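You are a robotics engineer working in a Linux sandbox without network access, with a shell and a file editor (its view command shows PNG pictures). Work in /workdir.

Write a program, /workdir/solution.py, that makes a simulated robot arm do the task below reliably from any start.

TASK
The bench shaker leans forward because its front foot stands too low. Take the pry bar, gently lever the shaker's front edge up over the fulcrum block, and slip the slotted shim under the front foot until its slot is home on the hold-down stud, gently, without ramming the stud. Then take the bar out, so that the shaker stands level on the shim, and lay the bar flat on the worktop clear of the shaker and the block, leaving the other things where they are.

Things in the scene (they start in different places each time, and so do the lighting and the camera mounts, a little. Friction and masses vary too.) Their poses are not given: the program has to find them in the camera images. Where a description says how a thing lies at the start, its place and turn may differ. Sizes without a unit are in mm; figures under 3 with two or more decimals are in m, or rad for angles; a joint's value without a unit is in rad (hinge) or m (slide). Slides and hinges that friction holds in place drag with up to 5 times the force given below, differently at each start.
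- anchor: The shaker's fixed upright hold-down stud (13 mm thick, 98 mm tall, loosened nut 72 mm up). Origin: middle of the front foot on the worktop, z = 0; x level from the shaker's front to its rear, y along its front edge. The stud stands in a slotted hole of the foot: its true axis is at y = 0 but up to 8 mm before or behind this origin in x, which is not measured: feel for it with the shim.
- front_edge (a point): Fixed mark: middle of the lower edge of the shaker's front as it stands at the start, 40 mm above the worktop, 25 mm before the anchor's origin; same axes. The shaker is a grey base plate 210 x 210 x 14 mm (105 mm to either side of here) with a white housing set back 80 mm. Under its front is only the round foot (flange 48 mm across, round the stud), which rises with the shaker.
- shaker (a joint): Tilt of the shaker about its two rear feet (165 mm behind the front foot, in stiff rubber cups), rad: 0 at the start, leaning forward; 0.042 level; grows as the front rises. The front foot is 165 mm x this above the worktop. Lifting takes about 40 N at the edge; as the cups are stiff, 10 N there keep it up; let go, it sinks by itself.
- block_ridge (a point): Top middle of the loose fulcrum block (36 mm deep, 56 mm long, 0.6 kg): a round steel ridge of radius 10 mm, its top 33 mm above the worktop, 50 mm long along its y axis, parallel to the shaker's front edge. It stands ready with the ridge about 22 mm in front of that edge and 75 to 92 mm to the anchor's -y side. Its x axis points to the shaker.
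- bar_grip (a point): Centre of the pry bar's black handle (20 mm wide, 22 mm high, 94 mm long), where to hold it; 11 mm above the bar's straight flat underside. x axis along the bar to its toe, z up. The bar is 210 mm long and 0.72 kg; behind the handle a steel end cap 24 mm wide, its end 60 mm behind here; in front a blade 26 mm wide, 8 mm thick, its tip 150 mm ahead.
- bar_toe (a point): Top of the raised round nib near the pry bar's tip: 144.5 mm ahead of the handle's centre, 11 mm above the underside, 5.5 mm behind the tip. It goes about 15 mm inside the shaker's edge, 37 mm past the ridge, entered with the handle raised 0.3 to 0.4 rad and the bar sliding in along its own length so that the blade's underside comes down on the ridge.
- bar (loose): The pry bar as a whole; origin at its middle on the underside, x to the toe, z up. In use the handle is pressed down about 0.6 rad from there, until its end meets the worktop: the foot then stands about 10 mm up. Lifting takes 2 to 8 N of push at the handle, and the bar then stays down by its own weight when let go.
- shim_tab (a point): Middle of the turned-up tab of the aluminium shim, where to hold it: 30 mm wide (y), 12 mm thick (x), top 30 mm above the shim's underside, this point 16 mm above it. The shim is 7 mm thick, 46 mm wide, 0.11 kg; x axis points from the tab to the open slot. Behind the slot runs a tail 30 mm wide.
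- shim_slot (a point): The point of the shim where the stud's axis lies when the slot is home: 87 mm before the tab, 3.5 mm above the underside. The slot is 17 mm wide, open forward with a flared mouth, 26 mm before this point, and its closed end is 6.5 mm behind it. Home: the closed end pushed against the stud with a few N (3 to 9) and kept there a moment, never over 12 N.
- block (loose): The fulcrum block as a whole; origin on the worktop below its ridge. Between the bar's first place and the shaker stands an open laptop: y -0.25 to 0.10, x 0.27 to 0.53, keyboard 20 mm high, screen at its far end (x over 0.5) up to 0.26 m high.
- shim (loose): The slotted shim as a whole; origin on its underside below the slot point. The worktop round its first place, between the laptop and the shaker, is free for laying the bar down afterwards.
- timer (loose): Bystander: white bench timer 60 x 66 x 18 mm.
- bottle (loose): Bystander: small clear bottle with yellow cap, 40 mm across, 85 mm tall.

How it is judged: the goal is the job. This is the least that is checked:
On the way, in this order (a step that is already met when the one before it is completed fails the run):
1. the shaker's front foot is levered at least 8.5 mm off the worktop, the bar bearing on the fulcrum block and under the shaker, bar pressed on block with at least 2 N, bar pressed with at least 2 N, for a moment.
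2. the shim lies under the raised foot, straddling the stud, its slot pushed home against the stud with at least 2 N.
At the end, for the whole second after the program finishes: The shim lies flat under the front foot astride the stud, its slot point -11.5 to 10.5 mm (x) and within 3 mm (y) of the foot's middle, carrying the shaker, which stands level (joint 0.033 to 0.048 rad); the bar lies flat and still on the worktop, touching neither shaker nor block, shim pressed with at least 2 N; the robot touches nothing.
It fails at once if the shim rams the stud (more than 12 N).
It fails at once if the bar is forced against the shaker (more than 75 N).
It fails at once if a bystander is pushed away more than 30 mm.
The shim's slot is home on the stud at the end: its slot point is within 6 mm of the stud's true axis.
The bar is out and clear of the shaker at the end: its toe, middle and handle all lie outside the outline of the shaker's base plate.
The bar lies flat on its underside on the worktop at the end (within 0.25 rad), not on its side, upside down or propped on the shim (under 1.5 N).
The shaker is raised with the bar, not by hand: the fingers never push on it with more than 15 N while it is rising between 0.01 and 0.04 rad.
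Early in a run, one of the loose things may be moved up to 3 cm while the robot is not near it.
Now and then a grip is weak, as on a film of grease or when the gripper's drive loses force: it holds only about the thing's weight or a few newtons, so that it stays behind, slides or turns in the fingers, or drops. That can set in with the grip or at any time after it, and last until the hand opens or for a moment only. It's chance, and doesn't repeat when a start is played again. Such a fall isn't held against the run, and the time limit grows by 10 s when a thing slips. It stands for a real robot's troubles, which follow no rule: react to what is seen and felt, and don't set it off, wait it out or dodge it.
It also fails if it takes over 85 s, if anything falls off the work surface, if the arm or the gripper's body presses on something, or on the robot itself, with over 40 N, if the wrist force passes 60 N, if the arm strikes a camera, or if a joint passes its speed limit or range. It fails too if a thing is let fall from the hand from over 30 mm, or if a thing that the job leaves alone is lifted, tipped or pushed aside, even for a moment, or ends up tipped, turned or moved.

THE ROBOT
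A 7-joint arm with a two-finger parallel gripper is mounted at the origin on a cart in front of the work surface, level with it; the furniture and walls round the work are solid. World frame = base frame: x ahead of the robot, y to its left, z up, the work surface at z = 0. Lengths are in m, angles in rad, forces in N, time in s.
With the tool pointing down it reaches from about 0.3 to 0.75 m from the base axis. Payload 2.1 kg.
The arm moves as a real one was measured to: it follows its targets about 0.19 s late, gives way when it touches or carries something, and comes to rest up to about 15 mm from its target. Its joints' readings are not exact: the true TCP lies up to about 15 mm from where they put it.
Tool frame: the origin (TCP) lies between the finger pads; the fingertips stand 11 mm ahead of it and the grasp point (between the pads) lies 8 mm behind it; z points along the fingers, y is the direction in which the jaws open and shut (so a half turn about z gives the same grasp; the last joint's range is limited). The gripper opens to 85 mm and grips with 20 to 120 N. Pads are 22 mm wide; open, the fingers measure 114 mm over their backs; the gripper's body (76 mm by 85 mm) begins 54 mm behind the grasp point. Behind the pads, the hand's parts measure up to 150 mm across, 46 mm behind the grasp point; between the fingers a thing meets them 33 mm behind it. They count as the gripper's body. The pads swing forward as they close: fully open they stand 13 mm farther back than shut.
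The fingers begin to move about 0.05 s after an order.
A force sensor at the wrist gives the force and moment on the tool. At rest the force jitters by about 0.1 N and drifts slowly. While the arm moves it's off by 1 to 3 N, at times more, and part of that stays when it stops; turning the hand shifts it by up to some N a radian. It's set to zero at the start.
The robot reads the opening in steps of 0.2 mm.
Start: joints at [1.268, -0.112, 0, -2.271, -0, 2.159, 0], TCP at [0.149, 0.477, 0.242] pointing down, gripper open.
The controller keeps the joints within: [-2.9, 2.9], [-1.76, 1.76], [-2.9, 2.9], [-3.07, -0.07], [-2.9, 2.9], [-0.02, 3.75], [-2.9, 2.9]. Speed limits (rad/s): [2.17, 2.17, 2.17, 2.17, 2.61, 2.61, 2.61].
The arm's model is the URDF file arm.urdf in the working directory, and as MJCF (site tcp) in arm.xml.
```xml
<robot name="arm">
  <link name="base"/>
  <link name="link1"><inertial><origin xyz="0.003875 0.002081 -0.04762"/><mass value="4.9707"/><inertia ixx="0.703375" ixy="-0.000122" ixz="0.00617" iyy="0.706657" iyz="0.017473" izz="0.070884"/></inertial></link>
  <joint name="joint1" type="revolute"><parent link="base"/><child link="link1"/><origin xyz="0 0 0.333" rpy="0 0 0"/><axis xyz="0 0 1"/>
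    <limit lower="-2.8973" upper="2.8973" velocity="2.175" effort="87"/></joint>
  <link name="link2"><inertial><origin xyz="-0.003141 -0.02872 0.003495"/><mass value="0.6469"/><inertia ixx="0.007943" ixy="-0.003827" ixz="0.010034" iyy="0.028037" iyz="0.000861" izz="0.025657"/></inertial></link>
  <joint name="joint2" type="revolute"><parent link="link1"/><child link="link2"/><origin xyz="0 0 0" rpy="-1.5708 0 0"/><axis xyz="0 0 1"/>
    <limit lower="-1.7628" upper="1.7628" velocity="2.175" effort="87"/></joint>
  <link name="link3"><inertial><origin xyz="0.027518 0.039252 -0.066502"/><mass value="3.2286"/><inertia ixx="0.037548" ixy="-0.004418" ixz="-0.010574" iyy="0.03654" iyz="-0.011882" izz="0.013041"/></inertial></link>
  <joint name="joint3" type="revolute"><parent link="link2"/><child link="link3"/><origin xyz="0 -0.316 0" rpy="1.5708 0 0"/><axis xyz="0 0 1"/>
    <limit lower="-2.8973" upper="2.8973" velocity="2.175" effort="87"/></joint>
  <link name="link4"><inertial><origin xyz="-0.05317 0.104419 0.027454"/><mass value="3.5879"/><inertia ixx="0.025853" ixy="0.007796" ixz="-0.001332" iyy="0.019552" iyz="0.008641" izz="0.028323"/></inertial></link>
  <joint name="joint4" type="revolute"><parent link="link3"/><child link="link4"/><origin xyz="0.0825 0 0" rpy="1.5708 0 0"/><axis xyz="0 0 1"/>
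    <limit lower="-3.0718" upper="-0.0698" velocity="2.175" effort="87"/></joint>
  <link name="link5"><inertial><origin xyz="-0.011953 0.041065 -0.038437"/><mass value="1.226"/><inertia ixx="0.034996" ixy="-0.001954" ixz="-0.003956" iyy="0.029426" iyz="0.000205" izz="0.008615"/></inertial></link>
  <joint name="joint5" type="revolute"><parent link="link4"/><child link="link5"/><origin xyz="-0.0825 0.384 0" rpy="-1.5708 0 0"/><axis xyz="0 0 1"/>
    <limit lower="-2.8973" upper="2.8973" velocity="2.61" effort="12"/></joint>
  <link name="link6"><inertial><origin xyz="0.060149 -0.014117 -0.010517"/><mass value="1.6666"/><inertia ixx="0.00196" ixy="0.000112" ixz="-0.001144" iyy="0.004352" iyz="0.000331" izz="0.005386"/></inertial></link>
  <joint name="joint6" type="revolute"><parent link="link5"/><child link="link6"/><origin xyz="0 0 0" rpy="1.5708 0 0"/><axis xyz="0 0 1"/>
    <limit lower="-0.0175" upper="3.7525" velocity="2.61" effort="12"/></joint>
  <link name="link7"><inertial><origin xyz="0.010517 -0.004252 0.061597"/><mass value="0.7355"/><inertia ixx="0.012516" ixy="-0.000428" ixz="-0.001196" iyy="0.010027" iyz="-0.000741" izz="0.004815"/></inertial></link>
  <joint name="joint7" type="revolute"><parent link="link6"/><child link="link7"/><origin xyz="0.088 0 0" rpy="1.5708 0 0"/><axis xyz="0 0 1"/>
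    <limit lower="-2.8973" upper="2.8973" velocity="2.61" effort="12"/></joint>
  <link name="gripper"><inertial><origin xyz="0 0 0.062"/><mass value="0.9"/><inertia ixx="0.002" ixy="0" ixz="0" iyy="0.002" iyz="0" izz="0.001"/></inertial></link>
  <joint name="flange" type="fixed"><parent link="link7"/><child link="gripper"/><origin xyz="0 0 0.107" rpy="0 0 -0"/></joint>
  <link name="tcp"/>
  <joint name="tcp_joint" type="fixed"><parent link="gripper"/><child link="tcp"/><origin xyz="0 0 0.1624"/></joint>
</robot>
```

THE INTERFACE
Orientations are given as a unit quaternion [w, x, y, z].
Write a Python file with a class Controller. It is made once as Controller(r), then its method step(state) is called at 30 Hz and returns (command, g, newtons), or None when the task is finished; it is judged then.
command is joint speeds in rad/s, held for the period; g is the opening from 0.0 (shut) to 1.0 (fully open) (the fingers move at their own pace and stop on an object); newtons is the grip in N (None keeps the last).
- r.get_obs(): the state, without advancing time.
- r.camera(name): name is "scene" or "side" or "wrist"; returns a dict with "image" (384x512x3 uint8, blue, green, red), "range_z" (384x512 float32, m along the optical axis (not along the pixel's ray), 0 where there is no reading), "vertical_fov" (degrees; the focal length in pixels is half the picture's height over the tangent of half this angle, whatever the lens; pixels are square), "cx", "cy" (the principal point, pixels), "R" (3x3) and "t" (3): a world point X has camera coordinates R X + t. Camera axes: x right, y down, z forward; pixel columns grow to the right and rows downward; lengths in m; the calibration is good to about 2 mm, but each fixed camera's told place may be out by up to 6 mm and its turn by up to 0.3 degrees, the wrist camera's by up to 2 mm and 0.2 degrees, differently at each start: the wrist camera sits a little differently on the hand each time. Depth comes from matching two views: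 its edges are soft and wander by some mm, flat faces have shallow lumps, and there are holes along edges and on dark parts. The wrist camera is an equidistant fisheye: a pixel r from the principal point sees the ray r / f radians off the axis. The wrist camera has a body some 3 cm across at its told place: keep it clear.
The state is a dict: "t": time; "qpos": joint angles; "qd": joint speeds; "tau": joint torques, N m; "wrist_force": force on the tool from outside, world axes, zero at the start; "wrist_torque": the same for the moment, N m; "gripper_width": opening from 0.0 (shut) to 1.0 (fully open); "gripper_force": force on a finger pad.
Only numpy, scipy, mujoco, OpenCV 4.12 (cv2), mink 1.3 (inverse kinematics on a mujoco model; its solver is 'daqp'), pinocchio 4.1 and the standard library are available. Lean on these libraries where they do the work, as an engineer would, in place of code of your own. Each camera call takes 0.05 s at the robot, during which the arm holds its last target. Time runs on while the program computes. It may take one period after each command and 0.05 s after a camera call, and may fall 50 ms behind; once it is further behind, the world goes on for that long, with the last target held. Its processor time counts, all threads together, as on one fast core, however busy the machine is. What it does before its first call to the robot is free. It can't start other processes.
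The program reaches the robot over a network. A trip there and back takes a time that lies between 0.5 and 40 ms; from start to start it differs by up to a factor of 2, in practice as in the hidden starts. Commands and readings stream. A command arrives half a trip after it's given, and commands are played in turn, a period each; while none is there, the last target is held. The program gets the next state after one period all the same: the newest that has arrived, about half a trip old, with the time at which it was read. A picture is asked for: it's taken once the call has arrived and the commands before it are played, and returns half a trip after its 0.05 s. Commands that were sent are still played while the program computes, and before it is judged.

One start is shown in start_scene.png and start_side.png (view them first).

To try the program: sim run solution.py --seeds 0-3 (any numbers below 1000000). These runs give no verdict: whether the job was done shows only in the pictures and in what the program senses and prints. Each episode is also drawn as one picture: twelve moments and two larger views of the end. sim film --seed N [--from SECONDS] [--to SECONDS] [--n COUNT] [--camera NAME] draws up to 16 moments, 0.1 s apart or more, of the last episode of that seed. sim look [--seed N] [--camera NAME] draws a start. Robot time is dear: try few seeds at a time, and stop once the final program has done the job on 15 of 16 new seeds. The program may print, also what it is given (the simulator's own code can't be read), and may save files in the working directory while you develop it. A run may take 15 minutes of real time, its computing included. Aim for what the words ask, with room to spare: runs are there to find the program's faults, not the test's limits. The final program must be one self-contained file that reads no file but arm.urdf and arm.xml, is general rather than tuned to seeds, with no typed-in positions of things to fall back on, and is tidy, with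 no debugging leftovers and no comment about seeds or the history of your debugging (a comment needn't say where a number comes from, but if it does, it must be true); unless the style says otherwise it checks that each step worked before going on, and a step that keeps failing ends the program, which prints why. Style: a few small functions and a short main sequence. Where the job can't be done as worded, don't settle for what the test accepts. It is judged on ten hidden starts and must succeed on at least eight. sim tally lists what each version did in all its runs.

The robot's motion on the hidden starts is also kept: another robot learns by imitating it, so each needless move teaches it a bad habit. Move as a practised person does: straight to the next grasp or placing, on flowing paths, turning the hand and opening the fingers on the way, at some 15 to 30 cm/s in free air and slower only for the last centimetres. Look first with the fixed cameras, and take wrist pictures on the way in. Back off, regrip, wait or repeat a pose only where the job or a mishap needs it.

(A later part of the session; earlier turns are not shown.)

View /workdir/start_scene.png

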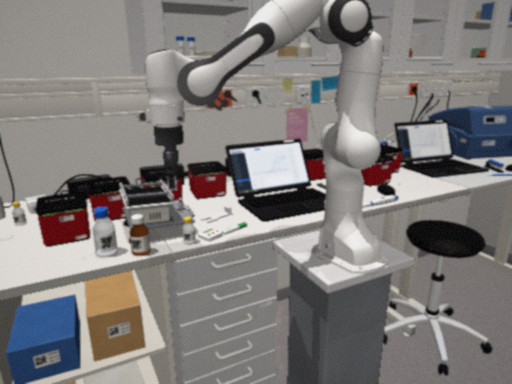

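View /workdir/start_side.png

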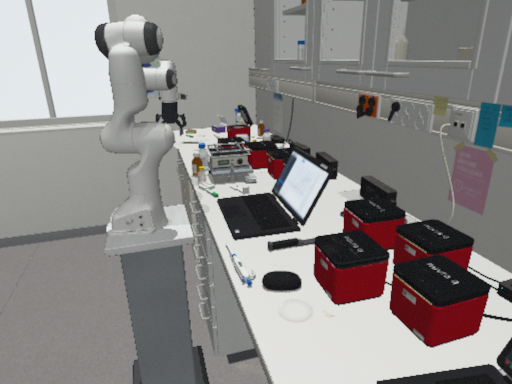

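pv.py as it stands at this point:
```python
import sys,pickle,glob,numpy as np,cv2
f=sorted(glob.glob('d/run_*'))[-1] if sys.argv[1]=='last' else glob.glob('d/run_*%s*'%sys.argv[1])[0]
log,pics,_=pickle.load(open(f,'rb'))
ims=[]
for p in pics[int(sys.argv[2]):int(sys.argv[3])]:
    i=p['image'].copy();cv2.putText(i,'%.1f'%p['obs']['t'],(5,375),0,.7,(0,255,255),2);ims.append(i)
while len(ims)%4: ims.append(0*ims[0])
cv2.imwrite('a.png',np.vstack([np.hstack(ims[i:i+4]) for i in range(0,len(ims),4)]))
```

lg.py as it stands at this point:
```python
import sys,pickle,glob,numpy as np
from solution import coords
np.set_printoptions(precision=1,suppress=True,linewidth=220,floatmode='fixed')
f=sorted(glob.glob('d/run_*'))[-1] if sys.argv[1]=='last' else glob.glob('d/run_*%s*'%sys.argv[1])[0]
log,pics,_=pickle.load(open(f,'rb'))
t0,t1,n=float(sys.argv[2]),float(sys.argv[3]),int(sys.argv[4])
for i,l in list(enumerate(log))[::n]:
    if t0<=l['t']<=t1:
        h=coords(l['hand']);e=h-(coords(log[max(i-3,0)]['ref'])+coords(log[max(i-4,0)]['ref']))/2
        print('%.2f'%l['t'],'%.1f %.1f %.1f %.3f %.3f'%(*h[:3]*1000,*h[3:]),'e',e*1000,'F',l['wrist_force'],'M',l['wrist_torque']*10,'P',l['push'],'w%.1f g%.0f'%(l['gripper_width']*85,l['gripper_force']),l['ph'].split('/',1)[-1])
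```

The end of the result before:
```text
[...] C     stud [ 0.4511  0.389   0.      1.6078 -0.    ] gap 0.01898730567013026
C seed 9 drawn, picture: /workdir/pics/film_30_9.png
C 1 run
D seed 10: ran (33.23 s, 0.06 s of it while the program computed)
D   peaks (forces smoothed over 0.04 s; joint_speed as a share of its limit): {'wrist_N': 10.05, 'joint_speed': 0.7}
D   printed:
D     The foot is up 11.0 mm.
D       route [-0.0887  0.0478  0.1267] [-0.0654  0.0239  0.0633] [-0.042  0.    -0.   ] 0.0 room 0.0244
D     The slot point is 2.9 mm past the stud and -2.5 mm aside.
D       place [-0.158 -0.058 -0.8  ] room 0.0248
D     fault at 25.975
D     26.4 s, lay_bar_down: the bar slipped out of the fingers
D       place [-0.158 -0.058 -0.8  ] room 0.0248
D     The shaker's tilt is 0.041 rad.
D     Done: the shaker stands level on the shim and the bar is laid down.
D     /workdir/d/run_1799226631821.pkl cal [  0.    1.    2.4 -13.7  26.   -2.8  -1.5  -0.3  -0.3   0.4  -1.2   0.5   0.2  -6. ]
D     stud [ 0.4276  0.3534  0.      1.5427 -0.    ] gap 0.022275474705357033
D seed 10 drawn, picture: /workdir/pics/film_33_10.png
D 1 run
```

```bash
cd /workdir; python pv.py 620653 5 13; mv a.png b.png; python pv.py 672445 8 20; python lg.py 640914 7.4 9.6 2;  python lg.py 672445 18.6 23 3
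```

View /workdir/b.png

View /workdir/a.png

```text
7.46 390.3 -301.5 64.3 0.940 -0.005 e [ 1.8  2.1 -0.1  8.2 -2.0] F [-0.5 -0.6 -7.4] M [ 1.9  0.1 -0.1] P [0.0 0.0 7.1] w17.5 g101 carry_bar/run
7.53 393.0 -285.7 64.7 0.963 -0.005 e [ 1.8  2.5 -0.0  5.4 -1.9] F [-0.4 -0.9 -6.8] M [ 1.8  0.1 -0.1] P [0.0 0.0 7.1] w17.5 g100 carry_bar/run
7.59 395.5 -270.4 65.0 0.987 -0.005 e [ 1.6  2.5  0.1  3.6 -1.8] F [ 0.1  0.7 -6.3] M [ 2.0  0.0 -0.1] P [0.0 0.0 7.1] w17.5 g100 carry_bar/run
7.66 398.5 -255.8 66.1 1.011 -0.005 e [ 1.8  1.6  0.9  2.1 -1.3] F [-0.5  1.3 -1.6] M [ 1.7  1.1 -0.2] P [0.0 0.0 7.1] w23.7 g100 carry_bar/run
7.72 402.9 -242.2 69.6 1.035 -0.004 e [ 3.4 -0.4  4.1  1.0 -0.9] F [ 0.6 -0.7 -1.6] M [ 1.2  0.7 -0.0] P [0.0 0.0 7.1] w24.0 g100 carry_bar/run
7.79 407.2 -228.0 73.5 1.060 -0.004 e [ 4.8 -1.8  7.6  0.3 -0.8] F [ 0.4 -0.5 -0.2] M [ 1.1  0.6 -0.2] P [0.0 0.0 7.1] w24.0 g0 rest_bar/wait
7.86 411.1 -213.0 76.6 1.085 -0.004 e [ 5.7 -2.5 10.4 -0.1 -0.9] F [ 0.6 -0.1  1.1] M [ 1.1  0.7 -0.1] P [0.0 0.0 7.1] w24.0 g0 rest_bar/wait
7.92 414.4 -197.4 78.6 1.110 -0.004 e [ 6.2 -2.3 12.3 -0.0 -1.1] F [-0.7  0.4 -0.3] M [ 1.8  0.9 -0.1] P [0.0 0.0 7.1] w15.6 g0 rest_bar/wait
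7.99 417.2 -182.6 79.2 1.133 -0.005 e [ 6.4 -1.1 13.3  1.0 -1.4] F [-0.7  0.5  2.8] M [3.1 0.6 0.1] P [0.0 0.0 7.1] w5.8 g0 rest_bar/wait
8.06 419.1 -171.8 77.9 1.149 -0.005 e [ 6.5  0.5 13.8  2.3 -1.7] F [-1.1  2.4  1.6] M [4.2 0.6 0.2] P [0.0 0.0 7.1] w0.0 g0 rest_bar/wait
8.12 419.6 -167.1 74.3 1.156 -0.005 e [ 6.3  1.0 13.5  2.3 -1.8] F [-0.5  2.0  0.6] M [ 3.5  0.5 -0.0] P [0.0 0.0 3.0] w0.0 g0 wait
8.19 419.2 -167.1 69.3 1.156 -0.004 e [ 5.6 -0.0 12.8  0.9 -1.4] F [-0.7  0.4  0.2] M [ 1.7  0.6 -0.1] P [0.0 0.0 1.3] w0.0 g0 wait
8.26 417.8 -168.4 63.1 1.155 -0.002 e [ 4.3 -1.4 11.2  0.1  0.2] F [-0.2 -1.2  1.3] M [ 0.9  0.7 -0.1] P [0.0 0.0 0.5] w0.0 g0 wait
8.32 415.8 -168.9 55.9 1.155 -0.001 e [ 2.3 -1.9  8.5 -0.4  1.3] F [-0.4 -0.2 -0.8] M [ 1.3  0.6 -0.0] P [0.0 0.0 0.2] w0.0 g0 wait
8.39 413.8 -169.1 48.4 1.155 0.000 e [ 0.3 -2.0  5.6 -0.7  2.1] F [-1.5  0.4 -1.4] M [ 1.5  1.1 -0.2] P [0.0 0.0 0.1] w0.0 g0 wait
8.46 412.3 -169.0 41.2 1.154 0.001 e [-1.2 -2.0  3.1 -0.9  2.7] F [-0.2  0.2 -0.5] M [ 1.2  0.9 -0.1] P [0.0 0.0 0.0] w0.0 g0 wait
8.53 411.3 -168.6 34.7 1.154 0.001 e [-2.2 -1.5  1.1 -0.8  2.6] F [-0.9  0.1 -0.0] M [ 1.1  0.9 -0.0] P [0.0 0.0 0.0] w0.0 g0 wait
8.59 411.6 -168.1 30.3 1.155 0.001 e [-2.0 -1.1  1.4 -0.0  2.3] F [-19.9   6.0  37.0] M [19.3 60.2 -0.7] P [0.0 0.0 0.0] w0.0 g18 release/wait
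8.66 412.2 -168.1 30.4 1.155 0.001 e [-1.3 -1.1  6.0 -0.1  1.9] F [-12.9   2.4  32.2] M [ 8.6 37.3  0.1] P [0.0 0.0 0.0] w0.0 g17 release/wait
8.72 412.2 -168.2 30.6 1.155 0.002 e [ 0.6 -0.1  0.3 -0.3  0.3] F [-4.2  1.1  2.6] M [ 5.1 10.2 -0.1] P [0.0 0.0 0.0] w0.0 g1 release/wait
8.79 412.5 -168.2 30.7 1.155 0.002 e [ 0.9 -0.1  0.4 -0.5  0.3] F [-0.6 -0.2  0.2] M [ 1.4  0.4 -0.1] P [0.0 0.0 0.0] w0.0 g0 release/wait
8.86 412.8 -168.3 30.9 1.154 0.002 e [ 1.3 -0.2  0.5 -0.7  0.2] F [-0.0 -0.3  0.2] M [ 1.4  0.2 -0.0] P [0.0 0.0 0.0] w8.4 g0 release/wait
8.93 412.9 -168.5 30.9 1.154 0.001 e [ 1.3 -0.4  0.6 -0.9  0.1] F [-0.7 -0.1 -0.4] M [ 1.6  1.0 -0.1] P [0.0 0.0 0.0] w18.2 g0 release/wait
8.99 412.8 -168.7 30.9 1.154 0.001 e [ 1.2 -0.6  0.6 -1.2  0.0] F [-0.5  0.1 -0.1] M [ 1.5  0.8 -0.1] P [0.0 0.0 0.0] w28.1 g0 rise/run
9.06 412.7 -168.8 30.9 1.154 0.001 e [ 1.2 -0.7  0.6 -1.5  0.0] F [-0.4  0.1 -0.1] M [ 1.5  0.8 -0.0] P [0.0 0.0 0.0] w38.1 g0 rise/run
9.12 412.7 -168.9 30.9 1.154 0.001 e [ 1.1 -0.8  0.3 -1.7  0.0] F [-0.4 -0.1 -0.4] M [ 1.4  0.7 -0.0] P [0.0 0.0 0.0] w40.1 g0 rise/run
9.19 412.3 -168.7 31.6 1.154 0.001 e [ 0.7 -0.6 -0.8 -1.6  0.1] F [-0.0  0.2 -1.5] M [ 1.5  0.6 -0.1] P [0.0 0.0 0.0] w40.1 g0 rise/run
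9.26 412.0 -168.5 35.6 1.154 0.001 e [ 0.2 -0.4 -2.0 -1.4  0.2] F [-0.5 -0.3 -3.5] M [ 1.5  0.7 -0.1] P [0.0 0.0 0.0] w40.1 g0 rise/run
9.32 412.0 -168.6 44.2 1.154 0.002 e [ 0.0 -0.3 -2.5 -1.2  0.3] F [ 0.6 -0.4 -2.1] M [ 1.6  0.7 -0.0] P [0.0 0.0 0.0] w40.1 g0 rise/run
9.39 412.4 -168.8 56.6 1.154 0.002 e [ 0.1 -0.4 -1.5 -0.9  0.4] F [-0.6  0.7 -0.8] M [ 1.5  0.4 -0.0] P [0.0 0.0 0.0] w40.1 g0 rise/run
9.53 412.9 -169.0 79.1 1.154 0.002 e [ 0.4 -0.5 10.5 -0.7  0.7] F [-0.7 -0.3  2.1] M [ 1.1  0.6 -0.2] P [0.0 0.0 0.0] w40.1 g0 reach_for/run
9.59 412.8 -169.0 84.0 1.154 0.002 e [ 0.1 -0.4  8.1 -0.5  0.7] F [-0.8  0.7  1.2] M [ 1.4  0.7 -0.0] P [0.0 0.0 0.0] w40.1 g0 reach_for/run
18.61 529.1 249.3 27.2 1.597 -0.216 e [ 0.0  0.1 -0.3 -0.3 -0.9] F [-0.6 -0.1 -0.2] M [-2.7  0.6  0.0] P [ 0.0 -0.0 -0.0] w42.5 g0 rise/run
18.71 529.0 249.1 29.4 1.597 -0.216 e [-0.0 -0.1 -2.0 -0.4 -0.4] F [-0.2 -0.3 -1.6] M [-2.9  0.9  0.0] P [ 0.0 -0.0 -0.0] w42.5 g0 rise/run
18.81 529.3 248.7 40.1 1.596 -0.214 e [ 0.2 -0.6 -3.1 -1.4  0.9] F [-0.7 -0.7 -0.9] M [-3.0  0.8  0.1] P [ 0.0 -0.0 -0.0] w42.5 g0 rise/run
18.91 529.9 248.5 59.0 1.595 -0.215 e [ 0.8 -0.7 -1.6 -2.2  0.8] F [-0.4  1.9 -0.1] M [-2.8  0.6 -0.0] P [ 0.0 -0.0 -0.0] w42.5 g0 rise/run
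19.01 530.1 248.5 79.2 1.595 -0.215 e [ 1.0 -0.7  0.6 -2.6  0.2] F [-1.9  0.3  0.4] M [-2.6  0.6  0.2] P [ 0.0 -0.0 -0.0] w42.5 g0 rise/run
19.18 529.7 248.5 101.7 1.595 -0.216 e [ 0.6 -0.8  8.8 -2.7 -0.3] F [-2.0 -1.4  1.2] M [-2.5  0.7 -0.0] P [ 0.0 -0.0 -0.0] w42.5 g0 wait
19.27 529.1 248.4 103.5 1.594 -0.216 e [ 0.0 -0.9  4.3 -2.8  0.4] F [-0.1 -0.0  0.4] M [-2.5 -0.0 -0.0] P [ 0.0 -0.0 -0.0] w42.5 g0 reach_for
19.51 525.4 247.0 100.2 1.593 -0.213 e [-3.7 -2.3  0.2 -4.3  3.2] F [-0.6 -0.2 -0.1] M [-2.7  0.8  0.1] P [ 0.0 -0.0 -0.0] w40.3 g0 grasp/run
19.61 525.6 247.0 100.7 1.593 -0.213 e [-3.6 -2.2 -0.4 -4.2  3.6] F [-1.4 -0.4 -0.3] M [-2.8  0.9 -0.0] P [ 0.0 -0.0 -0.0] w40.1 g0 grasp/run
19.71 526.2 245.8 100.9 1.592 -0.213 e [-2.9 -0.9  1.0 -2.6  2.0] F [-0.7  0.5  0.5] M [-1.6  0.7  0.1] P [ 0.0 -0.0 -0.0] w40.1 g0 grasp/run
19.81 527.4 239.5 94.1 1.586 -0.208 e [-1.5 -0.1  3.1 -1.4 -0.6] F [0.5 1.9 1.9] M [-1.6  0.4  0.0] P [ 0.0 -0.0 -0.0] w40.1 g0 grasp/run
19.91 527.4 229.2 78.9 1.574 -0.195 e [-1.0 -0.9  2.0 -1.8 -0.3] F [-0.8 -0.4 -0.1] M [-2.5  0.7  0.1] P [ 0.0 -0.0 -0.0] w40.1 g0 grasp/run
20.01 527.1 219.5 63.1 1.564 -0.182 e [-1.0 -2.1 -0.0 -2.6  1.1] F [ 0.0 -1.3 -0.4] M [-3.1  0.8  0.0] P [ 0.0 -0.0 -0.0] w40.1 g0 grasp/run
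20.11 527.0 214.5 50.8 1.558 -0.175 e [-0.8 -3.0 -1.0 -2.7  2.5] F [ 0.2 -0.6 -1.8] M [-3.1  0.5 -0.0] P [ 0.0 -0.0 -0.0] w40.1 g0 grasp/run
20.21 526.8 215.3 42.4 1.557 -0.174 e [-1.0 -2.4 -0.7 -2.7  1.4] F [-0.4 -0.8 -0.1] M [-2.5  0.9  0.1] P [ 0.0 -0.0 -0.0] w40.1 g0 grasp/run
20.31 527.2 218.4 35.6 1.558 -0.176 e [-0.6 -0.7  0.5 -1.9 -0.7] F [-0.8 -0.3 -0.2] M [-1.8  0.7  0.1] P [ 0.0 -0.0 -0.0] w40.1 g0 grasp/run
20.41 527.5 220.6 29.3 1.558 -0.177 e [-0.3  0.4  0.6 -1.4 -1.5] F [-0.1  1.2 -0.5] M [-1.8  0.8  0.1] P [ 0.0 -0.0 -0.0] w40.1 g0 grasp/run
20.51 527.6 221.3 26.1 1.558 -0.177 e [-0.2  0.6  0.2 -1.4 -1.6] F [-0.4 -0.8 -0.7] M [-2.0  0.8  0.2] P [ 0.0 -0.0 -0.0] w40.1 g0 grasp/wait
20.61 527.8 221.4 26.0 1.558 -0.177 e [-0.0  0.6  0.4 -1.4 -1.7] F [-0.3 -0.2 -0.4] M [-1.9  0.7  0.1] P [ 0.0 -0.0 -0.0] w36.5 g0 grasp/wait
20.71 528.3 221.4 26.2 1.558 -0.178 e [ 0.4  0.7  0.6 -1.3 -1.9] F [ 0.0 -0.5  0.0] M [-3.0  0.5  0.3] P [ 0.0 -0.0 -0.0] w21.8 g0 grasp/wait
20.88 528.3 221.4 26.1 1.566 -0.178 e [ 0.4  0.6  0.5  6.7 -1.8] F [-2.9 -1.6  3.5] M [-2.5  7.3  3.3] P [ 0.0 -0.0 -0.2] w18.9 g97 wait
20.98 528.3 221.3 26.1 1.567 -0.178 e [-0.0 -0.0  0.1  5.8  0.9] F [-2.7 -2.0  3.2] M [-3.2  7.2  2.9] P [ 0.0 -0.0 -0.1] w18.9 g97 wait
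21.07 528.3 221.4 25.8 1.568 -0.189 e [-0.1 -0.0  1.4  6.0  2.9] F [-2.2 -0.4  4.1] M [-4.3  5.5  2.2] P [ 0.0 -0.0 -0.0] w18.9 g97 wait
21.18 528.2 221.7 24.7 1.569 -0.218 e [-0.1  0.1  3.9  6.5  2.8] F [-1.6  1.3  1.8] M [-9.4  2.9  1.2] P [ 0.0 -0.0 -0.0] w18.9 g97 wait
21.27 528.2 221.9 20.8 1.570 -0.254 e [-0.1 -0.1  4.4  7.9  3.4] F [-0.7  1.3  1.2] M [-11.3   1.5   0.3] P [ 0.0 -0.0 -0.0] w18.9 g97 wait
21.38 528.3 222.1 15.7 1.570 -0.289 e [ 0.0 -0.3  3.5  8.6  3.9] F [-2.4 -0.3  2.9] M [-9.2  4.5  2.1] P [ 0.0 -0.0 -0.0] w18.9 g97 release/wait
21.48 528.5 222.4 12.8 1.572 -0.312 e [  0.2   0.3  -4.4   1.6 -34.1] F [-1.8  3.4  0.6] M [-1.5  2.8  0.5] P [ 0.0 -0.0 -0.0] w18.9 g97 release/wait
21.57 528.7 222.1 13.3 1.575 -0.295 e [  0.5   0.0  -4.0   5.0 -17.5] F [-0.6 -0.8 -0.7] M [-5.2  0.9  0.4] P [ 0.0 -0.0 -0.0] w22.3 g0 release/wait
21.68 529.1 222.7 15.1 1.573 -0.280 e [ 0.9  0.7 -2.1  2.4 -2.6] F [-1.0  0.0  0.1] M [-3.9  0.8  0.1] P [ 0.0 -0.0 -0.0] w36.9 g0 rise/run
21.77 529.8 223.7 17.4 1.571 -0.276 e [ 1.6  1.6 -0.1  0.9  1.9] F [-0.8 -0.2 -0.3] M [-3.7  0.9  0.1] P [ 0.0 -0.0 -0.0] w41.0 g0 rise/run
21.88 530.2 223.8 21.2 1.570 -0.275 e [ 1.9  1.7 -0.3 -0.3  3.5] F [-0.1  0.7 -1.8] M [-3.8  0.7 -0.0] P [ 0.0 -0.0 -0.0] w41.0 g0 rise/run
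21.98 529.8 222.5 32.3 1.569 -0.274 e [ 1.3  0.4 -1.5 -1.8  5.2] F [-1.4 -0.1 -0.7] M [-4.2  0.9  0.1] P [ 0.0 -0.0 -0.0] w41.0 g0 rise/run
22.07 529.9 221.1 51.3 1.569 -0.275 e [ 1.2 -1.1 -0.5 -3.3  5.9] F [-0.6 -0.4 -0.7] M [-4.0  0.8  0.1] P [ 0.0 -0.0 -0.0] w41.0 g0 rise/run
22.24 530.0 220.4 79.6 1.569 -0.278 e [ 1.1 -1.9 11.1 -3.8  4.4] F [-0.9 -0.4  0.8] M [-3.4  0.5  0.0] P [ 0.0 -0.0 -0.0] w41.0 g0 reach_for/run
22.34 529.1 220.2 84.5 1.569 -0.278 e [ 0.1 -2.1  6.3 -3.9  4.2] F [-1.3 -0.5  0.4] M [-3.7  0.8 -0.0] P [ 0.0 -0.0 -0.0] w40.1 g0 reach_for/run
22.44 527.7 219.3 84.9 1.565 -0.258 e [-0.6 -2.1 -0.4 -2.2 -0.3] F [ 0.3 -1.4 -2.3] M [-4.4  0.6 -0.1] P [ 0.0 -0.0 -0.0] w40.1 g0 reach_for/run
22.54 525.6 217.4 95.7 1.560 -0.189 e [-0.5 -1.0 -5.1 10.7 -8.2] F [ 0.1 -0.6 -2.1] M [-3.5  0.6  0.1] P [ 0.0 -0.0 -0.0] w40.1 g0 reach_for/run
22.64 522.7 215.8 118.3 1.544 -0.085 e [-0.7  1.2 -1.6 17.8 -3.7] F [-1.6  1.0  1.5] M [-0.2  1.2  0.2] P [ 0.0 -0.0 -0.0] w40.1 g0 reach_for
22.81 520.4 213.4 131.2 1.506 0.007 e [-1.4  1.1  4.3 -7.4 28.6] F [-2.9  0.5  1.4] M [1.9 1.8 0.1] P [ 0.0 -0.0 -0.0] w40.1 g0 grasp/run
22.91 520.9 210.2 121.8 1.500 0.013 e [ -0.7  -2.2   1.2 -11.3  22.5] F [-1.0 -0.1 -0.9] M [ 1.3  0.7 -0.0] P [ 0.0 -0.0 -0.0] w40.1 g0 grasp/run
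```

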